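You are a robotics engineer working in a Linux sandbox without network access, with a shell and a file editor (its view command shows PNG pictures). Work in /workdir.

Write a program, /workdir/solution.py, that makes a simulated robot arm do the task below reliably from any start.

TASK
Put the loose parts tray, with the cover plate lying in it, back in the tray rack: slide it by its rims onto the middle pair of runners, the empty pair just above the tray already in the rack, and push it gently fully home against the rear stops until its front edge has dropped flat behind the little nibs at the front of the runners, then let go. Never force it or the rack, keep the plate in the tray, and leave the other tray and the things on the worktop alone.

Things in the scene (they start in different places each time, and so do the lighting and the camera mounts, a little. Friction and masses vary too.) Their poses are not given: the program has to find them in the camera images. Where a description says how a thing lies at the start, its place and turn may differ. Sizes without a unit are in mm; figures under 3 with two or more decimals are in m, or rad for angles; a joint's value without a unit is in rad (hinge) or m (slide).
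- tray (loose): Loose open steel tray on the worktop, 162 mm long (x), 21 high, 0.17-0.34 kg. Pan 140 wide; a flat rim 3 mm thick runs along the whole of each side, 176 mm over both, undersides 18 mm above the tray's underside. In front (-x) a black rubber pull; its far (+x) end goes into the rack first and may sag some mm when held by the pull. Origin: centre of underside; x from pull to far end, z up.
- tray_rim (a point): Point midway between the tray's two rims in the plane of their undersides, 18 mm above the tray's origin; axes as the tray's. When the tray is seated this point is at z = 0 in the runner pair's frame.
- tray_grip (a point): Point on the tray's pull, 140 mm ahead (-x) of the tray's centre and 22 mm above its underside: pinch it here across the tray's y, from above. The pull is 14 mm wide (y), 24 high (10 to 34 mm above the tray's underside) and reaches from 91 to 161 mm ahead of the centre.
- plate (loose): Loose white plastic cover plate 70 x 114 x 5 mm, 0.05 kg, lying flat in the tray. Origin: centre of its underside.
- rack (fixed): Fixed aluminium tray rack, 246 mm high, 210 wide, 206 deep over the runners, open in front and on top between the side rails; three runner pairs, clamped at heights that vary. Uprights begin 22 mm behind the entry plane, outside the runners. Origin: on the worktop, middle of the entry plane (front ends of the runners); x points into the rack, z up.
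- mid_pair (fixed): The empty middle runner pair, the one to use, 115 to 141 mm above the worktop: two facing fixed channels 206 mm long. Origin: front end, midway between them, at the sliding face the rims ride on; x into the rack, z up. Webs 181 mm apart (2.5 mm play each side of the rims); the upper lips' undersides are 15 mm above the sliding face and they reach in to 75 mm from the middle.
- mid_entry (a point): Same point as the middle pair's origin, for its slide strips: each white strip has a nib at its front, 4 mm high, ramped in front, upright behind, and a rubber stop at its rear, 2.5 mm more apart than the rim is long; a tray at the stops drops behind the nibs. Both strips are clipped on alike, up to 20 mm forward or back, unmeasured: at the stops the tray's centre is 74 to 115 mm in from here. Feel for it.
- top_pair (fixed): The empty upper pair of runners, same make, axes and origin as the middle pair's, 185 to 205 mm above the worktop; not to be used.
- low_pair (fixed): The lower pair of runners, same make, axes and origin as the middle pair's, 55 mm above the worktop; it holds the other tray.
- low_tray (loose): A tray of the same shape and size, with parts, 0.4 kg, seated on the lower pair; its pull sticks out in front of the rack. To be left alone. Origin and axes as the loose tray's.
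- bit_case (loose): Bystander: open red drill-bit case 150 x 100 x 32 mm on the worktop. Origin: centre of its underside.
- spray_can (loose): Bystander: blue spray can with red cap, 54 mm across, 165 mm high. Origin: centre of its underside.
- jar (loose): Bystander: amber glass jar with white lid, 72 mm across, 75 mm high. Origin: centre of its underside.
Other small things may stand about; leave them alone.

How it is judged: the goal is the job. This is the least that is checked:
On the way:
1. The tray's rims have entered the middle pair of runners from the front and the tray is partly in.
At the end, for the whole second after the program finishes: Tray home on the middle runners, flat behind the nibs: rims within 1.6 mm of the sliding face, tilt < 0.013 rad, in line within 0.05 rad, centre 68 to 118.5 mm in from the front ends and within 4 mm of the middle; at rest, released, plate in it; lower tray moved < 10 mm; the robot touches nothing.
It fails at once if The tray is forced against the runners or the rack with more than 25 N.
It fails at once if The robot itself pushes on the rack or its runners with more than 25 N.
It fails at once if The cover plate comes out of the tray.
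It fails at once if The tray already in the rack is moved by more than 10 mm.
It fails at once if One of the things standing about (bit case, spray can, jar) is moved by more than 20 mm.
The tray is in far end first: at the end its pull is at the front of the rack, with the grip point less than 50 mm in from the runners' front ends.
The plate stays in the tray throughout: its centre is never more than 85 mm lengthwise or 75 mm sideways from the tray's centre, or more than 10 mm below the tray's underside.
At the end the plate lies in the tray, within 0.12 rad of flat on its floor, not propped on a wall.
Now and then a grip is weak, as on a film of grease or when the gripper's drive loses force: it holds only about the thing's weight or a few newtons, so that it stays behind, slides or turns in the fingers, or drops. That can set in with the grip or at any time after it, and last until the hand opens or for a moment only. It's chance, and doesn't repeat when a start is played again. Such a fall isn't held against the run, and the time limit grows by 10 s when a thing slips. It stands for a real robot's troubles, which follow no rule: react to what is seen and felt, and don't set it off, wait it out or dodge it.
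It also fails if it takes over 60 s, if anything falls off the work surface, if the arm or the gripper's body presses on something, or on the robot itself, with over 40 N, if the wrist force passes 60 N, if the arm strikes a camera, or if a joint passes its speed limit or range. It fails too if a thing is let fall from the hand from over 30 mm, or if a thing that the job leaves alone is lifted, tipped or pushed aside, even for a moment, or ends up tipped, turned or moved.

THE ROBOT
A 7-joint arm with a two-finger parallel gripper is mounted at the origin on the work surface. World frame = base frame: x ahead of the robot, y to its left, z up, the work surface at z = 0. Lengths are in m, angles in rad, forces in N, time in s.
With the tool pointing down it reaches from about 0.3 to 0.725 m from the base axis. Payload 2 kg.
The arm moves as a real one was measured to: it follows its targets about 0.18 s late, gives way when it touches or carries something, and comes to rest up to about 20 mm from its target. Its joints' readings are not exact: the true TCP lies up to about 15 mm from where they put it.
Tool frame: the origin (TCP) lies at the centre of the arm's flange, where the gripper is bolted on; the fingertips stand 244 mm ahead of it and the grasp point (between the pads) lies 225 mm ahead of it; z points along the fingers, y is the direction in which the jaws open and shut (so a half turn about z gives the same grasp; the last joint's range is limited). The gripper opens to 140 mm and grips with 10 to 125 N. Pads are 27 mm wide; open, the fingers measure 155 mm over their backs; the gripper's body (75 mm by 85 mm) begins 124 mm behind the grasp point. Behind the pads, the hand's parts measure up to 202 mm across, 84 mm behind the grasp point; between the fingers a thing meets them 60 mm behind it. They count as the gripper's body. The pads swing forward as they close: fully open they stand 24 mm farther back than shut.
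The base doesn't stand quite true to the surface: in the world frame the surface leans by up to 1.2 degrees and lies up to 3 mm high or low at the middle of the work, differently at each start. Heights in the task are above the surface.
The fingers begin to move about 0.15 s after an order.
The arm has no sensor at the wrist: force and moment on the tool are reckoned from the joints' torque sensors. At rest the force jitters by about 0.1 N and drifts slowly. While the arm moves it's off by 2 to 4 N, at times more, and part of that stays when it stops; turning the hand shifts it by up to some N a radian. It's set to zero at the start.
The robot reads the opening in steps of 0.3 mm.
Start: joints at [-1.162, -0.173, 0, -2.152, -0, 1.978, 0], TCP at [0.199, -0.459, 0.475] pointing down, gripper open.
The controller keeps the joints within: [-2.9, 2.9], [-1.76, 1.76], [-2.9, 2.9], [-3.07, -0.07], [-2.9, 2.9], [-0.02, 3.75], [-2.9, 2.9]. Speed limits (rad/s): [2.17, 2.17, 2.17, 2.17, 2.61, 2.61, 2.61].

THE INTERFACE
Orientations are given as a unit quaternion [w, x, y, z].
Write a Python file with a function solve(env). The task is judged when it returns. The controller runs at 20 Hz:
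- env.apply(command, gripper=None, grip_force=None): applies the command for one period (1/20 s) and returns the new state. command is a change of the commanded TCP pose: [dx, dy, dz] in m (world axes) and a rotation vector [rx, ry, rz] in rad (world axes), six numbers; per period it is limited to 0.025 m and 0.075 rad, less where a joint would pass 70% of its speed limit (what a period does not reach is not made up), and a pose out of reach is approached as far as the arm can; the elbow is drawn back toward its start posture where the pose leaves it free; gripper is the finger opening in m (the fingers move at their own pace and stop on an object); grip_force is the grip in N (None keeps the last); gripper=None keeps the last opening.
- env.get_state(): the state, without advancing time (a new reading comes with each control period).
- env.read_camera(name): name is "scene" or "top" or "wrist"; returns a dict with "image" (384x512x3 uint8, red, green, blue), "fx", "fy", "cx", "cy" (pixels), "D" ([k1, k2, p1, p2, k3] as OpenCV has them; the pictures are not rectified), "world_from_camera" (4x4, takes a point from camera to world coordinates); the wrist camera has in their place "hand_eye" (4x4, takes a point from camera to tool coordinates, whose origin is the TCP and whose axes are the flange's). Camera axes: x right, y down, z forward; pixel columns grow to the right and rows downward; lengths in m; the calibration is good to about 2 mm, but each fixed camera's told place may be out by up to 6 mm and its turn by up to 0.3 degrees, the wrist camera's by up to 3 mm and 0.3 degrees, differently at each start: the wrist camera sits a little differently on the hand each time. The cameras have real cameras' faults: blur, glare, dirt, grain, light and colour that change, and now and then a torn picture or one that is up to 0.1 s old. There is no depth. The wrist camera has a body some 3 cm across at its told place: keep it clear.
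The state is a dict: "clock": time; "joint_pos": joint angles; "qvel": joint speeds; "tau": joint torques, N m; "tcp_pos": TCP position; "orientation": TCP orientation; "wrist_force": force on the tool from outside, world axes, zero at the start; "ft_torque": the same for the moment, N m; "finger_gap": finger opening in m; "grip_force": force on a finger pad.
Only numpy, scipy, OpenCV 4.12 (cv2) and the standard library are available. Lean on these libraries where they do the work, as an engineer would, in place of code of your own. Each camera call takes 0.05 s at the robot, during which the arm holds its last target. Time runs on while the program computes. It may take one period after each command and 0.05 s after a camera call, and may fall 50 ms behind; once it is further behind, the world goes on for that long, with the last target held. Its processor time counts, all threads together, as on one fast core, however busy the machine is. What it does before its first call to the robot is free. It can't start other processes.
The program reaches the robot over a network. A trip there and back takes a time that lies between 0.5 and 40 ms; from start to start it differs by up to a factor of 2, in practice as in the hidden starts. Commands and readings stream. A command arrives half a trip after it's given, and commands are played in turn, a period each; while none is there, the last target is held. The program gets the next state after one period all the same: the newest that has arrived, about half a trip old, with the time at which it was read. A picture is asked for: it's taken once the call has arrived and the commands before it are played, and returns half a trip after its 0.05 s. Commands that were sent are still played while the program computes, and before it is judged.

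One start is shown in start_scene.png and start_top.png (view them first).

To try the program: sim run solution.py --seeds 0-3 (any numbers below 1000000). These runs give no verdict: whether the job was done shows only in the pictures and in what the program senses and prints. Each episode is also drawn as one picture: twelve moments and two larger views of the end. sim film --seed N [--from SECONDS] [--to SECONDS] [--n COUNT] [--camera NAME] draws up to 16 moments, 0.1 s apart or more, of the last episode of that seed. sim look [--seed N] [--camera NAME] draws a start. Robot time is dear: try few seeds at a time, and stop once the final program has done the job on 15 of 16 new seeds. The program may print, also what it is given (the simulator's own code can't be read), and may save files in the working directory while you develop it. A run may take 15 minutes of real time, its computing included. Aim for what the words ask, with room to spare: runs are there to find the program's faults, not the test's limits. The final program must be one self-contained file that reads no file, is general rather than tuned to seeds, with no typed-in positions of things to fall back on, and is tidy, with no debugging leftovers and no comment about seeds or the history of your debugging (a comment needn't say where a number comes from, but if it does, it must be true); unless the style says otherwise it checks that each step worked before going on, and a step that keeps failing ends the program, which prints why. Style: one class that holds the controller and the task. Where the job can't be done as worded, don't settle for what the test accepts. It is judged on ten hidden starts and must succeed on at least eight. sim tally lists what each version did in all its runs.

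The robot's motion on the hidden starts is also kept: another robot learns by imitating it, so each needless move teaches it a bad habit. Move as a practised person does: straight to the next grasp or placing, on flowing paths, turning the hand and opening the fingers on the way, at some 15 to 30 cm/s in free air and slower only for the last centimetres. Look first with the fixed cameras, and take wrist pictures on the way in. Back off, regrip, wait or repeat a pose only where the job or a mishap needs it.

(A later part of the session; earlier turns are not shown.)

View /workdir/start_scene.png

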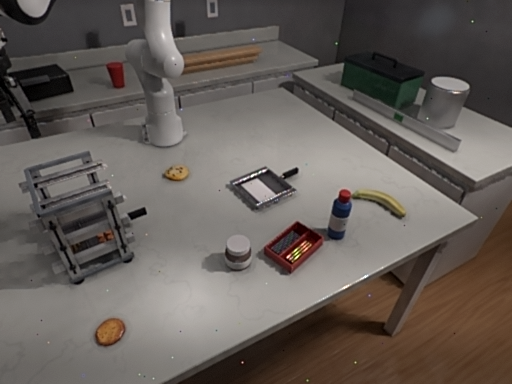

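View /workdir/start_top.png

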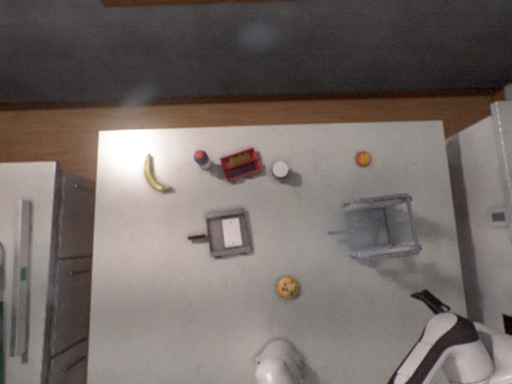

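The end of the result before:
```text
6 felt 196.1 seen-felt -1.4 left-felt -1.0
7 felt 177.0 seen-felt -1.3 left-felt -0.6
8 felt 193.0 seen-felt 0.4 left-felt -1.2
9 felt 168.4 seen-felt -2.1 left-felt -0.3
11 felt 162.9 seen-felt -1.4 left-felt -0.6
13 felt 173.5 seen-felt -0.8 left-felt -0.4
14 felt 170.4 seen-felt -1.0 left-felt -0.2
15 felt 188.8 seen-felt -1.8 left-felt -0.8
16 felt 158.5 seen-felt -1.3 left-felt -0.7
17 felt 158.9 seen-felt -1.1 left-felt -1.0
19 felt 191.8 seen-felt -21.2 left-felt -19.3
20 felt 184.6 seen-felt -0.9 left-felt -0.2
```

```bash
cd /workdir && cat > /tmp/e.py <<'E'
import sys; sys.path.insert(0,'dev'); import ed; from ed import *
between("    def check_home(self):","            view, models =",'''    def check_home(self, stops):
        """See that the released tray still lies at the depth of the stops, and is down off the nibs."""
        report = "it is not seen in the rack"
        for _ in range(3):
''')
rep("""                if centre > 69 and rise < 1.6:
""","""                short = stops - (inv(self.poses["rack"]) @ tray.pose @ FAR_END)[0, 3]
                if short < 0.004 and centre > 69 and rise < 1.4:
""")
rep("""        self.let_down(self.slide_home(depth, rest), 0.001, -0.006)
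        self.open_fingers()
        return self.check_home()
""","""        depth = self.slide_home(depth, rest)
        stops = self.far_end()[0]
        self.let_down(depth, 0.001, -0.006)
        self.open_fingers()
        return self.check_home(stops)
""")
rep("range(-7, 8), range(-9, 10))","range(-7, 8), range(-5, 6))")
rep("""            rest, waited = self.load(0, 5), 0
""","""            rest, waited, aim = self.load(0, 5), 0, self.far_end()[1:]
""")
rep("""                if self.blocked(push, 4.0):
                    break
""","""                if self.blocked(push, 4.0 + np.clip(push[2], 0, 3)):  # riding up a nib takes some force
                    break
                if -push[0] < 1.5:
                    aim = self.far_end()[1:]
""")
rep("odds *= self.explain_catch(push)","odds *= self.explain_catch(aim + self.nudge, push)")
between("    def explain_catch(","    def aim_again(",'''    def explain_catch(self, aim, push):
        """How well each of AIM_ERRORS explains a catch. The moment tells which rim has caught."""
        (left, right), too_low = rims_caught(aim)
        lever = np.clip(push[5] / max(-push[0], 2), -0.085, 0.085)
        one_rim = 0.05 + np.exp(-((lever - np.where(left, 0.085, -0.085)) / 0.07) ** 2)
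        odds = np.select([left & right, left | right], [0.5, one_rim], 0.01)
        on_strip = abs(self.far_end()[0] - 0.001) > 0.006  # the strips need not end where the runners do
        return odds * np.where(too_low, 1, 0.1) if on_strip else odds

''')
rep("(heights < 0) | (heights > 0.012), (heights < 0).any(0)","(heights < 0.001) | (heights > 0.012), (heights < 0.001).any(0)")
rep("""        if rack and not self.misses:
            self.observe(view, "rack")
""","""        if rack and not self.misses and self.observe(view, "rack") and self.inside:
            self.nudge *= 0.5
""")
save()
E
python3 /tmp/e.py; sed -i 's/s.nudge=n+(0 if s.inside else np.array(s.bias))/s.bias=np.array(s.bias)*(.93 if s.inside else 1); s.nudge=n+s.bias/' dev/run.py
sim run dev/run.py --seeds 165; echo "{'short':1}" > dev/cfg.txt; sim run dev/run.py --seeds 2
echo "{'fault':dict(when='phase==\"carry\" and r.far_end()[2]>-0.02',dur=99,gap=0.0138,force=110,grease=1)}" > dev/cfg.txt; sim run dev/run.py --seeds 3
```

```text
seed 165: ran (17.83 s, 0.21 s of it while the program computed)
  peaks (forces smoothed over 0.04 s; joint_speed as a share of its limit): {'wrist_N': 5.82, 'joint_speed': 0.42}
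  printed:
    9.6 s: the rims caught at the entry
    tray home: centre 94.8 mm in and -1.1 mm aside, pull -1.5 mm above its seated height
    survey@0.0 reach_for_pull@0.4 close_fingers@5.7 carry@6.2 enter@7.9 slide_home@11.8 let_down@14.6 open_fingers@15.2 check_home@15.6 end@16.5
    lean 36.0 entry -0.045 0 0.0 can [-0.011  0.281  0.   ] slides [0.131  0.2006 0.0943] {'rack': 21, 'tray': 3}
    log 22 467433
seed 165 drawn, picture: /workdir/pics/film_36_165.png
1 run
seed 2: ran (22.93 s, 0.27 s of it while the program computed)
  peaks (forces smoothed over 0.04 s; joint_speed as a share of its limit): {'wrist_N': 7.64, 'joint_speed': 0.31}
  printed:
    17.6 s: the tray is not home: centre 93.2 mm in and 1.9 mm aside, pull 3.7 mm above its seated height
    tray home: centre 112.9 mm in and -1.2 mm aside, pull -1.1 mm above its seated height
    survey@0.0 reach_for_pull@0.4 close_fingers@6.3 carry@6.9 enter@9.2 slide_home@10.9 let_down@16.2 open_fingers@16.9 check_home@17.2 recover@17.6 open_fingers@17.6 find_tray_again@17.7 reach_for_pull@17.8 close_fingers@18.1 slide_home@18.7 let_down@19.7 open_fingers@20.3 check_home@20.7 end@21.6
    lean 36.0 entry -0.045 0 0.0 can [-0.612  0.203  0.   ] slides [0.129  0.1926 0.094 ] {'rack': 15, 'tray': 1}
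    log 23 465414
seed 2 drawn, picture: /workdir/pics/film_37_2.png
1 run
seed 3: ran (19.12 s, 0.28 s of it while the program computed)
  peaks (forces smoothed over 0.04 s; joint_speed as a share of its limit): {'wrist_N': 7.39, 'joint_speed': 0.27}
  printed:
    7.09 FAULT {'when': 'phase=="carry" and r.far_end()[2]>-0.02', 'dur': 99, 'gap': 0.0138, 'force': 110, 'grease': 1}
    7.7 s: the tray slipped in the fingers
    tray home: centre 83.5 mm in and 0.9 mm aside, pull -4.2 mm above its seated height
    survey@0.0 reach_for_pull@0.4 close_fingers@5.8 carry@6.3 recover@7.7 set_down@7.7 open_fingers@9.3 find_tray_again@9.6 reach_for_pull@9.7 close_fingers@10.2 carry@10.7 enter@11.8 slide_home@13.5 let_down@15.9 open_fingers@16.5 check_home@16.9 end@17.8
    lean 36.0 entry -0.045 0 0.0 can [-0.353  0.207  0.   ] slides [0.1235 0.1934 0.0959] {'rack': 15, 'tray': 1}
    log 24 457355
seed 3 drawn, picture: /workdir/pics/film_38_3.png
1 run
```

```bash
cd /workdir
echo "{'fault':dict(when='phase==\"carry\" and r.far_end()[2]>-0.03',dur=0.4,gap=0.022,force=110,grease=1)}" > dev/cfg.txt; sim run dev/run.py --seeds 1
echo "{'fault':dict(when='phase==\"carry\"',dur=99,gap=0.0138,force=110)}" > dev/cfg.txt; sim run dev/run.py --seeds 100
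echo "{'fault':dict(when='phase==\"enter\" and r.far_end()[0]>-0.035',dur=99,gap=0.0138,force=110,grease=1)}" > dev/cfg.txt; sim run dev/run.py --seeds 6
echo "{'fault':dict(when='phase==\"enter\" and r.far_end()[0]>-0.002',dur=99,gap=0.0138,force=110,grease=1)}" > dev/cfg.txt; sim run dev/run.py --seeds 8; sim tally | tail -4
```

```text
seed 1: ran (22.61 s, 0.39 s of it while the program computed)
  peaks (forces smoothed over 0.04 s; joint_speed as a share of its limit): {'wrist_N': 6.48, 'joint_speed': 0.39}
  printed:
    7.18 FAULT {'when': 'phase=="carry" and r.far_end()[2]>-0.03', 'dur': 0.4, 'gap': 0.022, 'force': 110, 'grease': 1}
    7.8 s: the grip has gone weak
    tray home: centre 94.0 mm in and -0.1 mm aside, pull -1.7 mm above its seated height
    survey@0.0 reach_for_pull@0.3 close_fingers@5.9 carry@6.4 recover@7.8 set_down@7.8 open_fingers@9.5 find_tray_again@9.8 reach_for_pull@10.9 close_fingers@12.7 carry@13.2 enter@14.9 slide_home@16.5 let_down@19.4 open_fingers@20.0 check_home@20.4 end@21.3
    lean 36.0 entry -0.045 0 0.0 can [-0.406  0.152  0.   ] slides [0.135  0.2018 0.0945] {'rack': 14, 'tray': 5}
    log 25 479898
seed 1 drawn, picture: /workdir/pics/film_39_1.png
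1 run
seed 100: ran (18.62 s, 0.24 s of it while the program computed)
  peaks (forces smoothed over 0.04 s; joint_speed as a share of its limit): {'wrist_N': 7.32, 'joint_speed': 0.38}
  printed:
    6.38 FAULT {'when': 'phase=="carry"', 'dur': 99, 'gap': 0.0138, 'force': 110}
    6.8 s: the grip has gone weak
    tray home: centre 78.3 mm in and 0.8 mm aside, pull -1.6 mm above its seated height
    survey@0.0 reach_for_pull@0.4 close_fingers@5.8 carry@6.4 recover@6.8 set_down@6.8 open_fingers@7.8 find_tray_again@8.1 reach_for_pull@8.2 close_fingers@8.4 carry@8.9 enter@11.3 slide_home@12.9 let_down@15.4 open_fingers@16.0 check_home@16.4 end@17.3
    lean 6.0 entry -0.045 0 -0.0 can [-0.423 -0.031  0.   ] slides [0.133  0.1902 0.094 ] {'rack': 4, 'tray': 1}
    log 26 499623
seed 100 drawn, picture: /workdir/pics/film_40_100.png
1 run
seed 6: ran (21.27 s, 0.25 s of it while the program computed)
  peaks (forces smoothed over 0.04 s; joint_speed as a share of its limit): {'wrist_N': 9.35, 'joint_speed': 0.39}
  printed:
    8.16 FAULT {'when': 'phase=="enter" and r.far_end()[0]>-0.035', 'dur': 99, 'gap': 0.0138, 'force': 110, 'grease': 1}
    8.6 s: the tray slipped in the fingers
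    tray home: centre 77.1 mm in and -1.1 mm aside, pull -1.0 mm above its seated height
    survey@0.0 reach_for_pull@0.4 close_fingers@5.7 carry@6.2 enter@7.5 recover@8.6 set_down@8.6 open_fingers@10.3 find_tray_again@10.6 reach_for_pull@10.7 close_fingers@11.7 carry@12.2 enter@13.2 slide_home@15.7 let_down@18.0 open_fingers@18.7 check_home@19.0 end@19.9
    lean 28.0 entry -0.045 0 0.0 can [-0.084  0.145  0.   ] slides [0.1165 0.2022 0.0945] {'rack': 22, 'tray': 2}
    log 27 513955
seed 6 drawn, picture: /workdir/pics/film_41_6.png
1 run
seed 8: ran (16.25 s, 0.17 s of it while the program computed)
  peaks (forces smoothed over 0.04 s; joint_speed as a share of its limit): {'wrist_N': 6.47, 'joint_speed': 0.36}
  printed:
    10.28 FAULT {'when': 'phase=="enter" and r.far_end()[0]>-0.002', 'dur': 99, 'gap': 0.0138, 'force': 110, 'grease': 1}
    tray home: centre 85.0 mm in and -1.2 mm aside, pull -0.8 mm above its seated height
    survey@0.0 reach_for_pull@0.4 close_fingers@6.1 carry@6.6 enter@9.0 slide_home@10.7 let_down@13.1 open_fingers@13.7 check_home@14.0 end@14.9
    lean 24.0 entry -0.045 0 0.0 can [-0.085  0.256  0.   ] slides [0.1215 0.201  0.0945] {'rack': 11, 'tray': 3}
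    log 28 499427
seed 8 drawn, picture: /workdir/pics/film_42_8.png
1 run
version 6, dev/run.py: 2 runs, on seeds 0,179; peak wrist force 10 N, highest fall 1 mm, largest shift of a thing to be left alone 4 mm
version 7, dev/run.py: 3 runs, on seeds 0,11,165; peak wrist force 12 N, highest fall 23 mm, largest shift of a thing to be left alone 0 mm
version 8, dev/run.py: 7 runs, on seeds 1-3,6,8,100,165; peak wrist force 9 N, highest fall 83 mm, largest shift of a thing to be left alone 0 mm
The program as it stands hasn't run.
```

```bash
cd /workdir; sim tally; sim film --seed 179 --from 8 --to 15.5 --n 16 --camera wrist; cat > /tmp/g.py <<'E'
import sys; sys.path[:0]=['dev','.']
from show import *
for n in (16,17):
  D=load(n); sl=[f for f in D['fits'] if f['name']=='rack'][-1]['slides'][0]; can=D['can']-[0,0,sl]; o=[]
  for l in D['log']:
    if l['held'] is not None and l['state']['clock']<17: o.append((round(l['state']['clock'],2),round(clearance([inv(l['entry'])@l['tool']@l['held']],can)*1e3)))
  print(n,[x for x in o if x[1]<16])
E
python3 /tmp/g.py
```

```text
version 1, dev/cap0.py: 2 runs, on seeds 0-1; peak wrist force 0 N, highest fall 0 mm, largest shift of a thing to be left alone 0 mm
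version 2, dev/cap0.py: 10 runs, on seeds 2-11; peak wrist force 0 N, highest fall 0 mm, largest shift of a thing to be left alone 0 mm
version 3, dev/explore1.py: 1 runs, on seeds 1; peak wrist force 2 N, highest fall 0 mm, largest shift of a thing to be left alone 0 mm
version 4, dev/run.py: 5 runs, on seeds 0-3,6; peak wrist force 12 N, highest fall 6 mm, largest shift of a thing to be left alone 0 mm
version 5, dev/run.py: 12 runs, on seeds 1,4-6,8-10,144,179; peak wrist force 42 N, highest fall 3 mm, largest shift of a thing to be left alone 153 mm
version 6, dev/run.py: 2 runs, on seeds 0,179; peak wrist force 10 N, highest fall 1 mm, largest shift of a thing to be left alone 4 mm
version 7, dev/run.py: 3 runs, on seeds 0,11,165; peak wrist force 12 N, highest fall 23 mm, largest shift of a thing to be left alone 0 mm
version 8, dev/run.py: 7 runs, on seeds 1-3,6,8,100,165; peak wrist force 9 N, highest fall 83 mm, largest shift of a thing to be left alone 0 mm
The program as it stands hasn't run.
picture: /workdir/pics/part_0_179.png
16 [(8.64, 15), (8.69, 14), (8.74, 15), (8.87, 7), (8.92, 5), (8.97, 4), (9.02, 5), (9.13, 9), (9.18, 12), (9.23, 14), (15.07, 15), (15.18, 11), (15.23, 13), (15.28, 15)]
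17 [(8.61, 15), (8.66, 14), (8.71, 15), (8.83, 7), (8.88, 5), (8.93, 5), (8.98, 5), (9.1, 10), (9.15, 12), (9.2, 15), (14.88, 12), (14.93, 13), (14.98, 15)]
```

View /workdir/pics/part_0_179.png

```bash
cd /workdir; sim film --seed 179 --from 8.2 --to 9.7 --n 8 --camera scene
```

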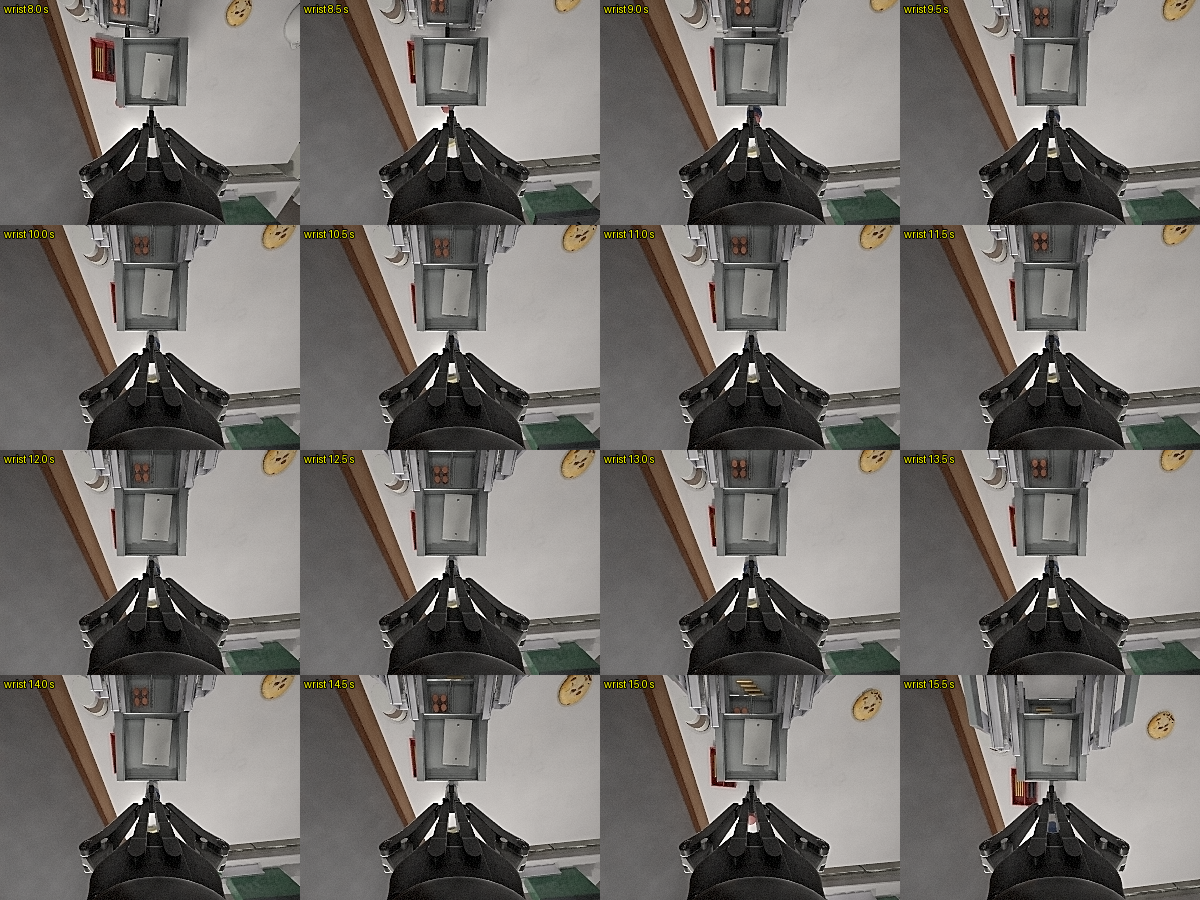

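```text
picture: /workdir/pics/part_1_179.png
```

View /workdir/pics/part_1_179.png

```bash
cd /workdir; cat > /tmp/g.py <<'E'
import sys; sys.path[:0]=['dev','.']
from show import *
D=load(17); F={f['pic']:f for f in D['fits'] if 8.1<f['t']<10.2 or 14.4<f['t']<15.8}
ims=[]
for p,f in F.items():
    im=cv2.resize(D['pics'][p]['image'][150:330,196:316],None,fx=3,fy=3,interpolation=cv2.INTER_CUBIC); cv2.putText(im,'%.2f'%f['t'],(5,25),0,.8,(0,255,0),2); ims.append(im)
ims+=[ims[0]*0]*(-len(ims)%5); cv2.imwrite('pics/o2.png',np.vstack([np.hstack(ims[i:i+5]) for i in range(0,len(ims),5)])[...,::-1])
E
python3 /tmp/g.py
```

View /workdir/pics/o2.png

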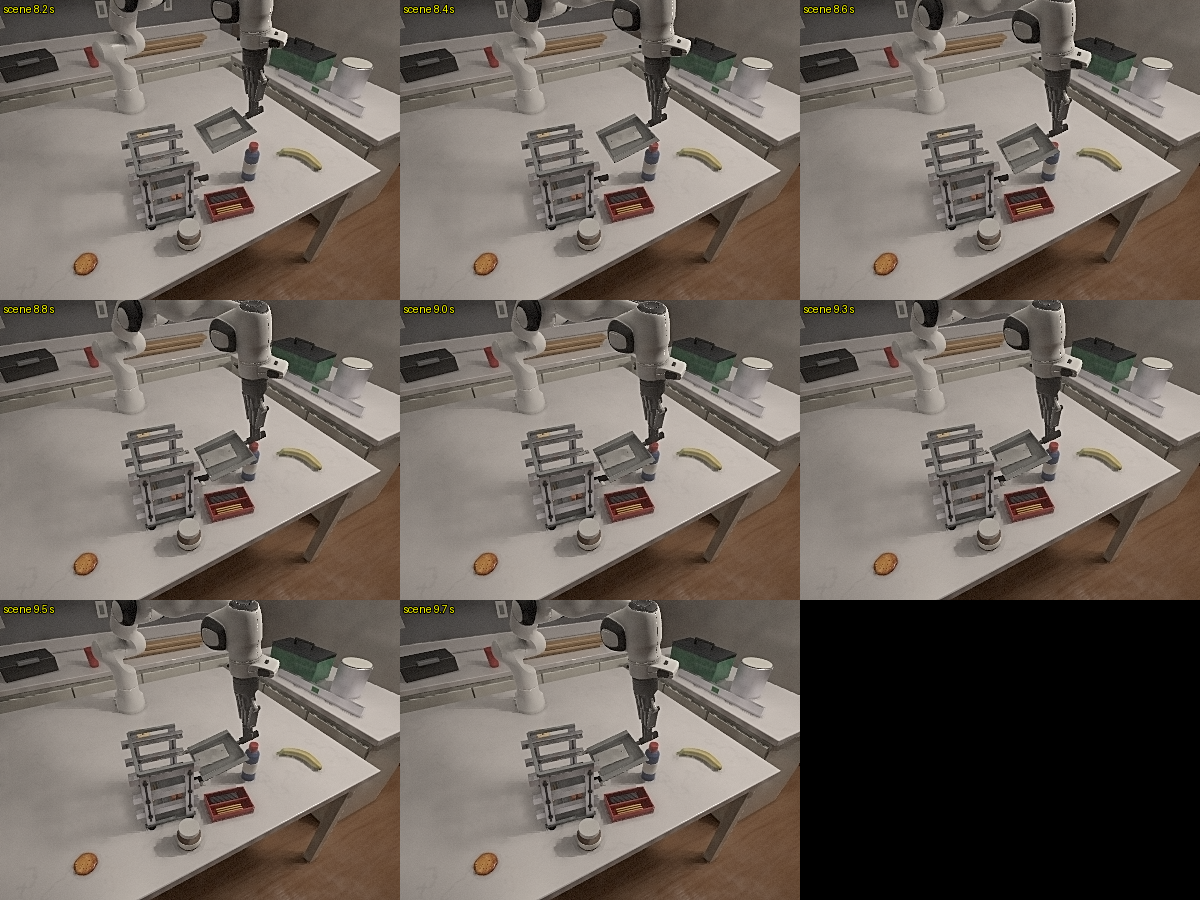

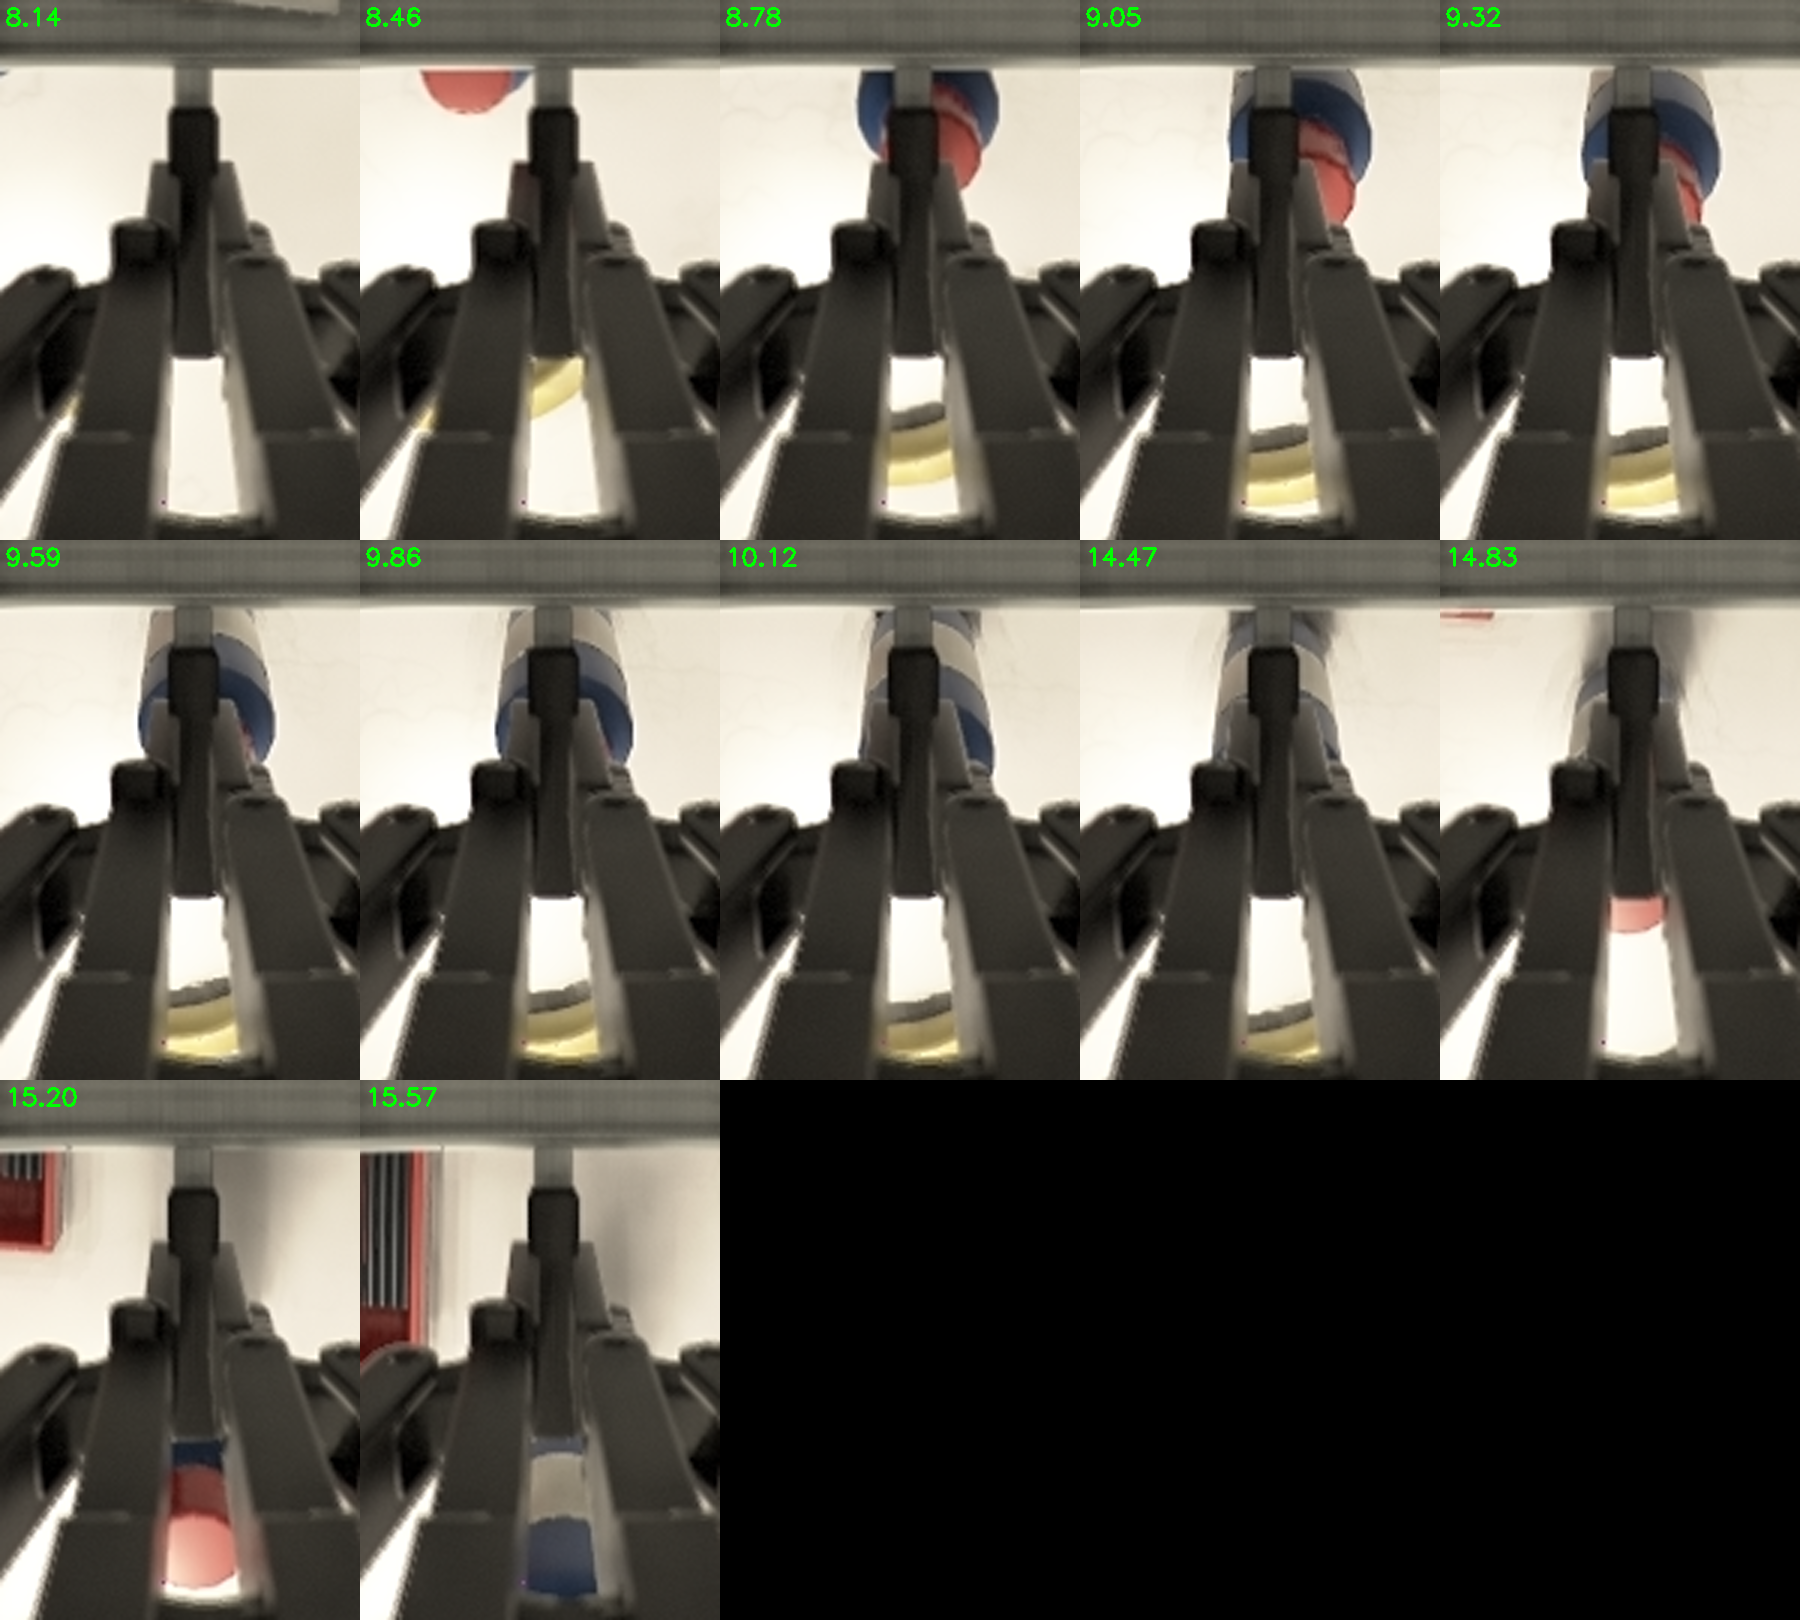

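```bash
cd /workdir; cat > dev/near.py <<'E'
exec(open('dev/t5.py').read().split('for s in list')[0])
HP=np.r_[grid_of((-14,14),(-35,0,35),(-20,0,20,40)),grid_of((-20,20),(-60,-30,0,30,60),(60,85,110)),grid_of((-38,0,38),(-43,0,43),(124,150,175,200,225))]
def room(poses,can):
    p=np.concatenate([place(T,HP) for T in poses])-can; a=np.hypot(p[:,0],p[:,1]); g=[np.c_[a-r,p[:,2]-h] for r,h in CAN_SHAPE]
    return min((np.hypot(*np.maximum(x,0).T)+np.minimum(x.max(1),0)).min() for x in g)
IM=[]
for s in list(range(12))+list(range(100,180)):
    r=TrayRacker(E(load0(s) if s<12 else d))
    if s>=100:
        p=dict(d['top'],image=cv2.imread(f'looks/top_{s}.png')[...,::-1].copy()); r.fixed_views=lambda:[make_view(p,W)]; r.vote=lambda *a:0
    try: r.survey(); r.choose_entry()
    except Failure as e: continue
    r.choose_grip(); can=place(r.poses['rack'],r.can); st=coordinates(r.hand); P=[pose(*p) for p in spline([st]+r.way_in(st,r.poses['rack']),np.linspace(0,1,150))]
    r.hold=inv(r.grip@HAND_TOOL); r.target=r.tray@r.grip@HAND_TOOL; st=coordinates(r.hand); de=r.choose_detour(st); C=[pose(*p) for p in spline([st]+r.way_to_rack(st,*de),np.linspace(0,1,60))]
    a,b,c=room(P,can),room(C,can),room([r.hand_at(x) for x in np.arange(r.first_depth,.19,.005)],can)
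    if min(a,b,c)<.035: print(s,place(inv(r.tray),can),'hand-can: in, carry, slide',np.array([a,b,c]))
    v=r.fixed_views()[0]; X,Y=np.meshgrid(np.arange(-.33,.0,.0018),np.arange(.13,-.13,-.0018)); px=project(v,place(inv(v.pose)@r.tray,np.dstack([X,Y,X*0+.075]))).astype(np.float32)
    im=cv2.remap(v.picture['image'],px,None,cv2.INTER_LINEAR); cv2.putText(im,str(s),(2,14),0,.5,(0,0,255),1); cv2.rectangle(im,(int((.33-.14-.05)/.0018),int((.13-.045)/.0018)),(int((.33-.12)/.0018),int((.13+.045)/.0018)),(0,255,0),1); IM.append(im)
IM+=[IM[0]*0]*(-len(IM)%10); cv2.imwrite('pics/o2.png',np.vstack([np.hstack(IM[i:i+10]) for i in range(0,len(IM),10)])[...,::-1])
E
python3 dev/near.py
```

View /workdir/pics/o2.png

```text
4 [-0.154  0.258 -0.   ] hand-can: in, carry, slide [0.169 0.001 0.001]
100 [0.    0.207 0.   ] hand-can: in, carry, slide [0.141 0.027 0.137]
110 [0.028 0.252 0.   ] hand-can: in, carry, slide [0.173 0.035 0.045]
115 [-0.219  0.096  0.   ] hand-can: in, carry, slide [0.013 0.013 0.073]
121 [0.059 0.238 0.   ] hand-can: in, carry, slide [0.158 0.021 0.033]
144 [0.164 0.171 0.   ] hand-can: in, carry, slide [0.138 0.023 0.012]
164 [0.097 0.193 0.   ] hand-can: in, carry, slide [0.171 0.022 0.028]
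175 [-0.185  0.204  0.   ] hand-can: in, carry, slide [0.114 0.031 0.037]
179 [-0.065  0.163  0.   ] hand-can: in, carry, slide [0.083 0.019 0.019]
```

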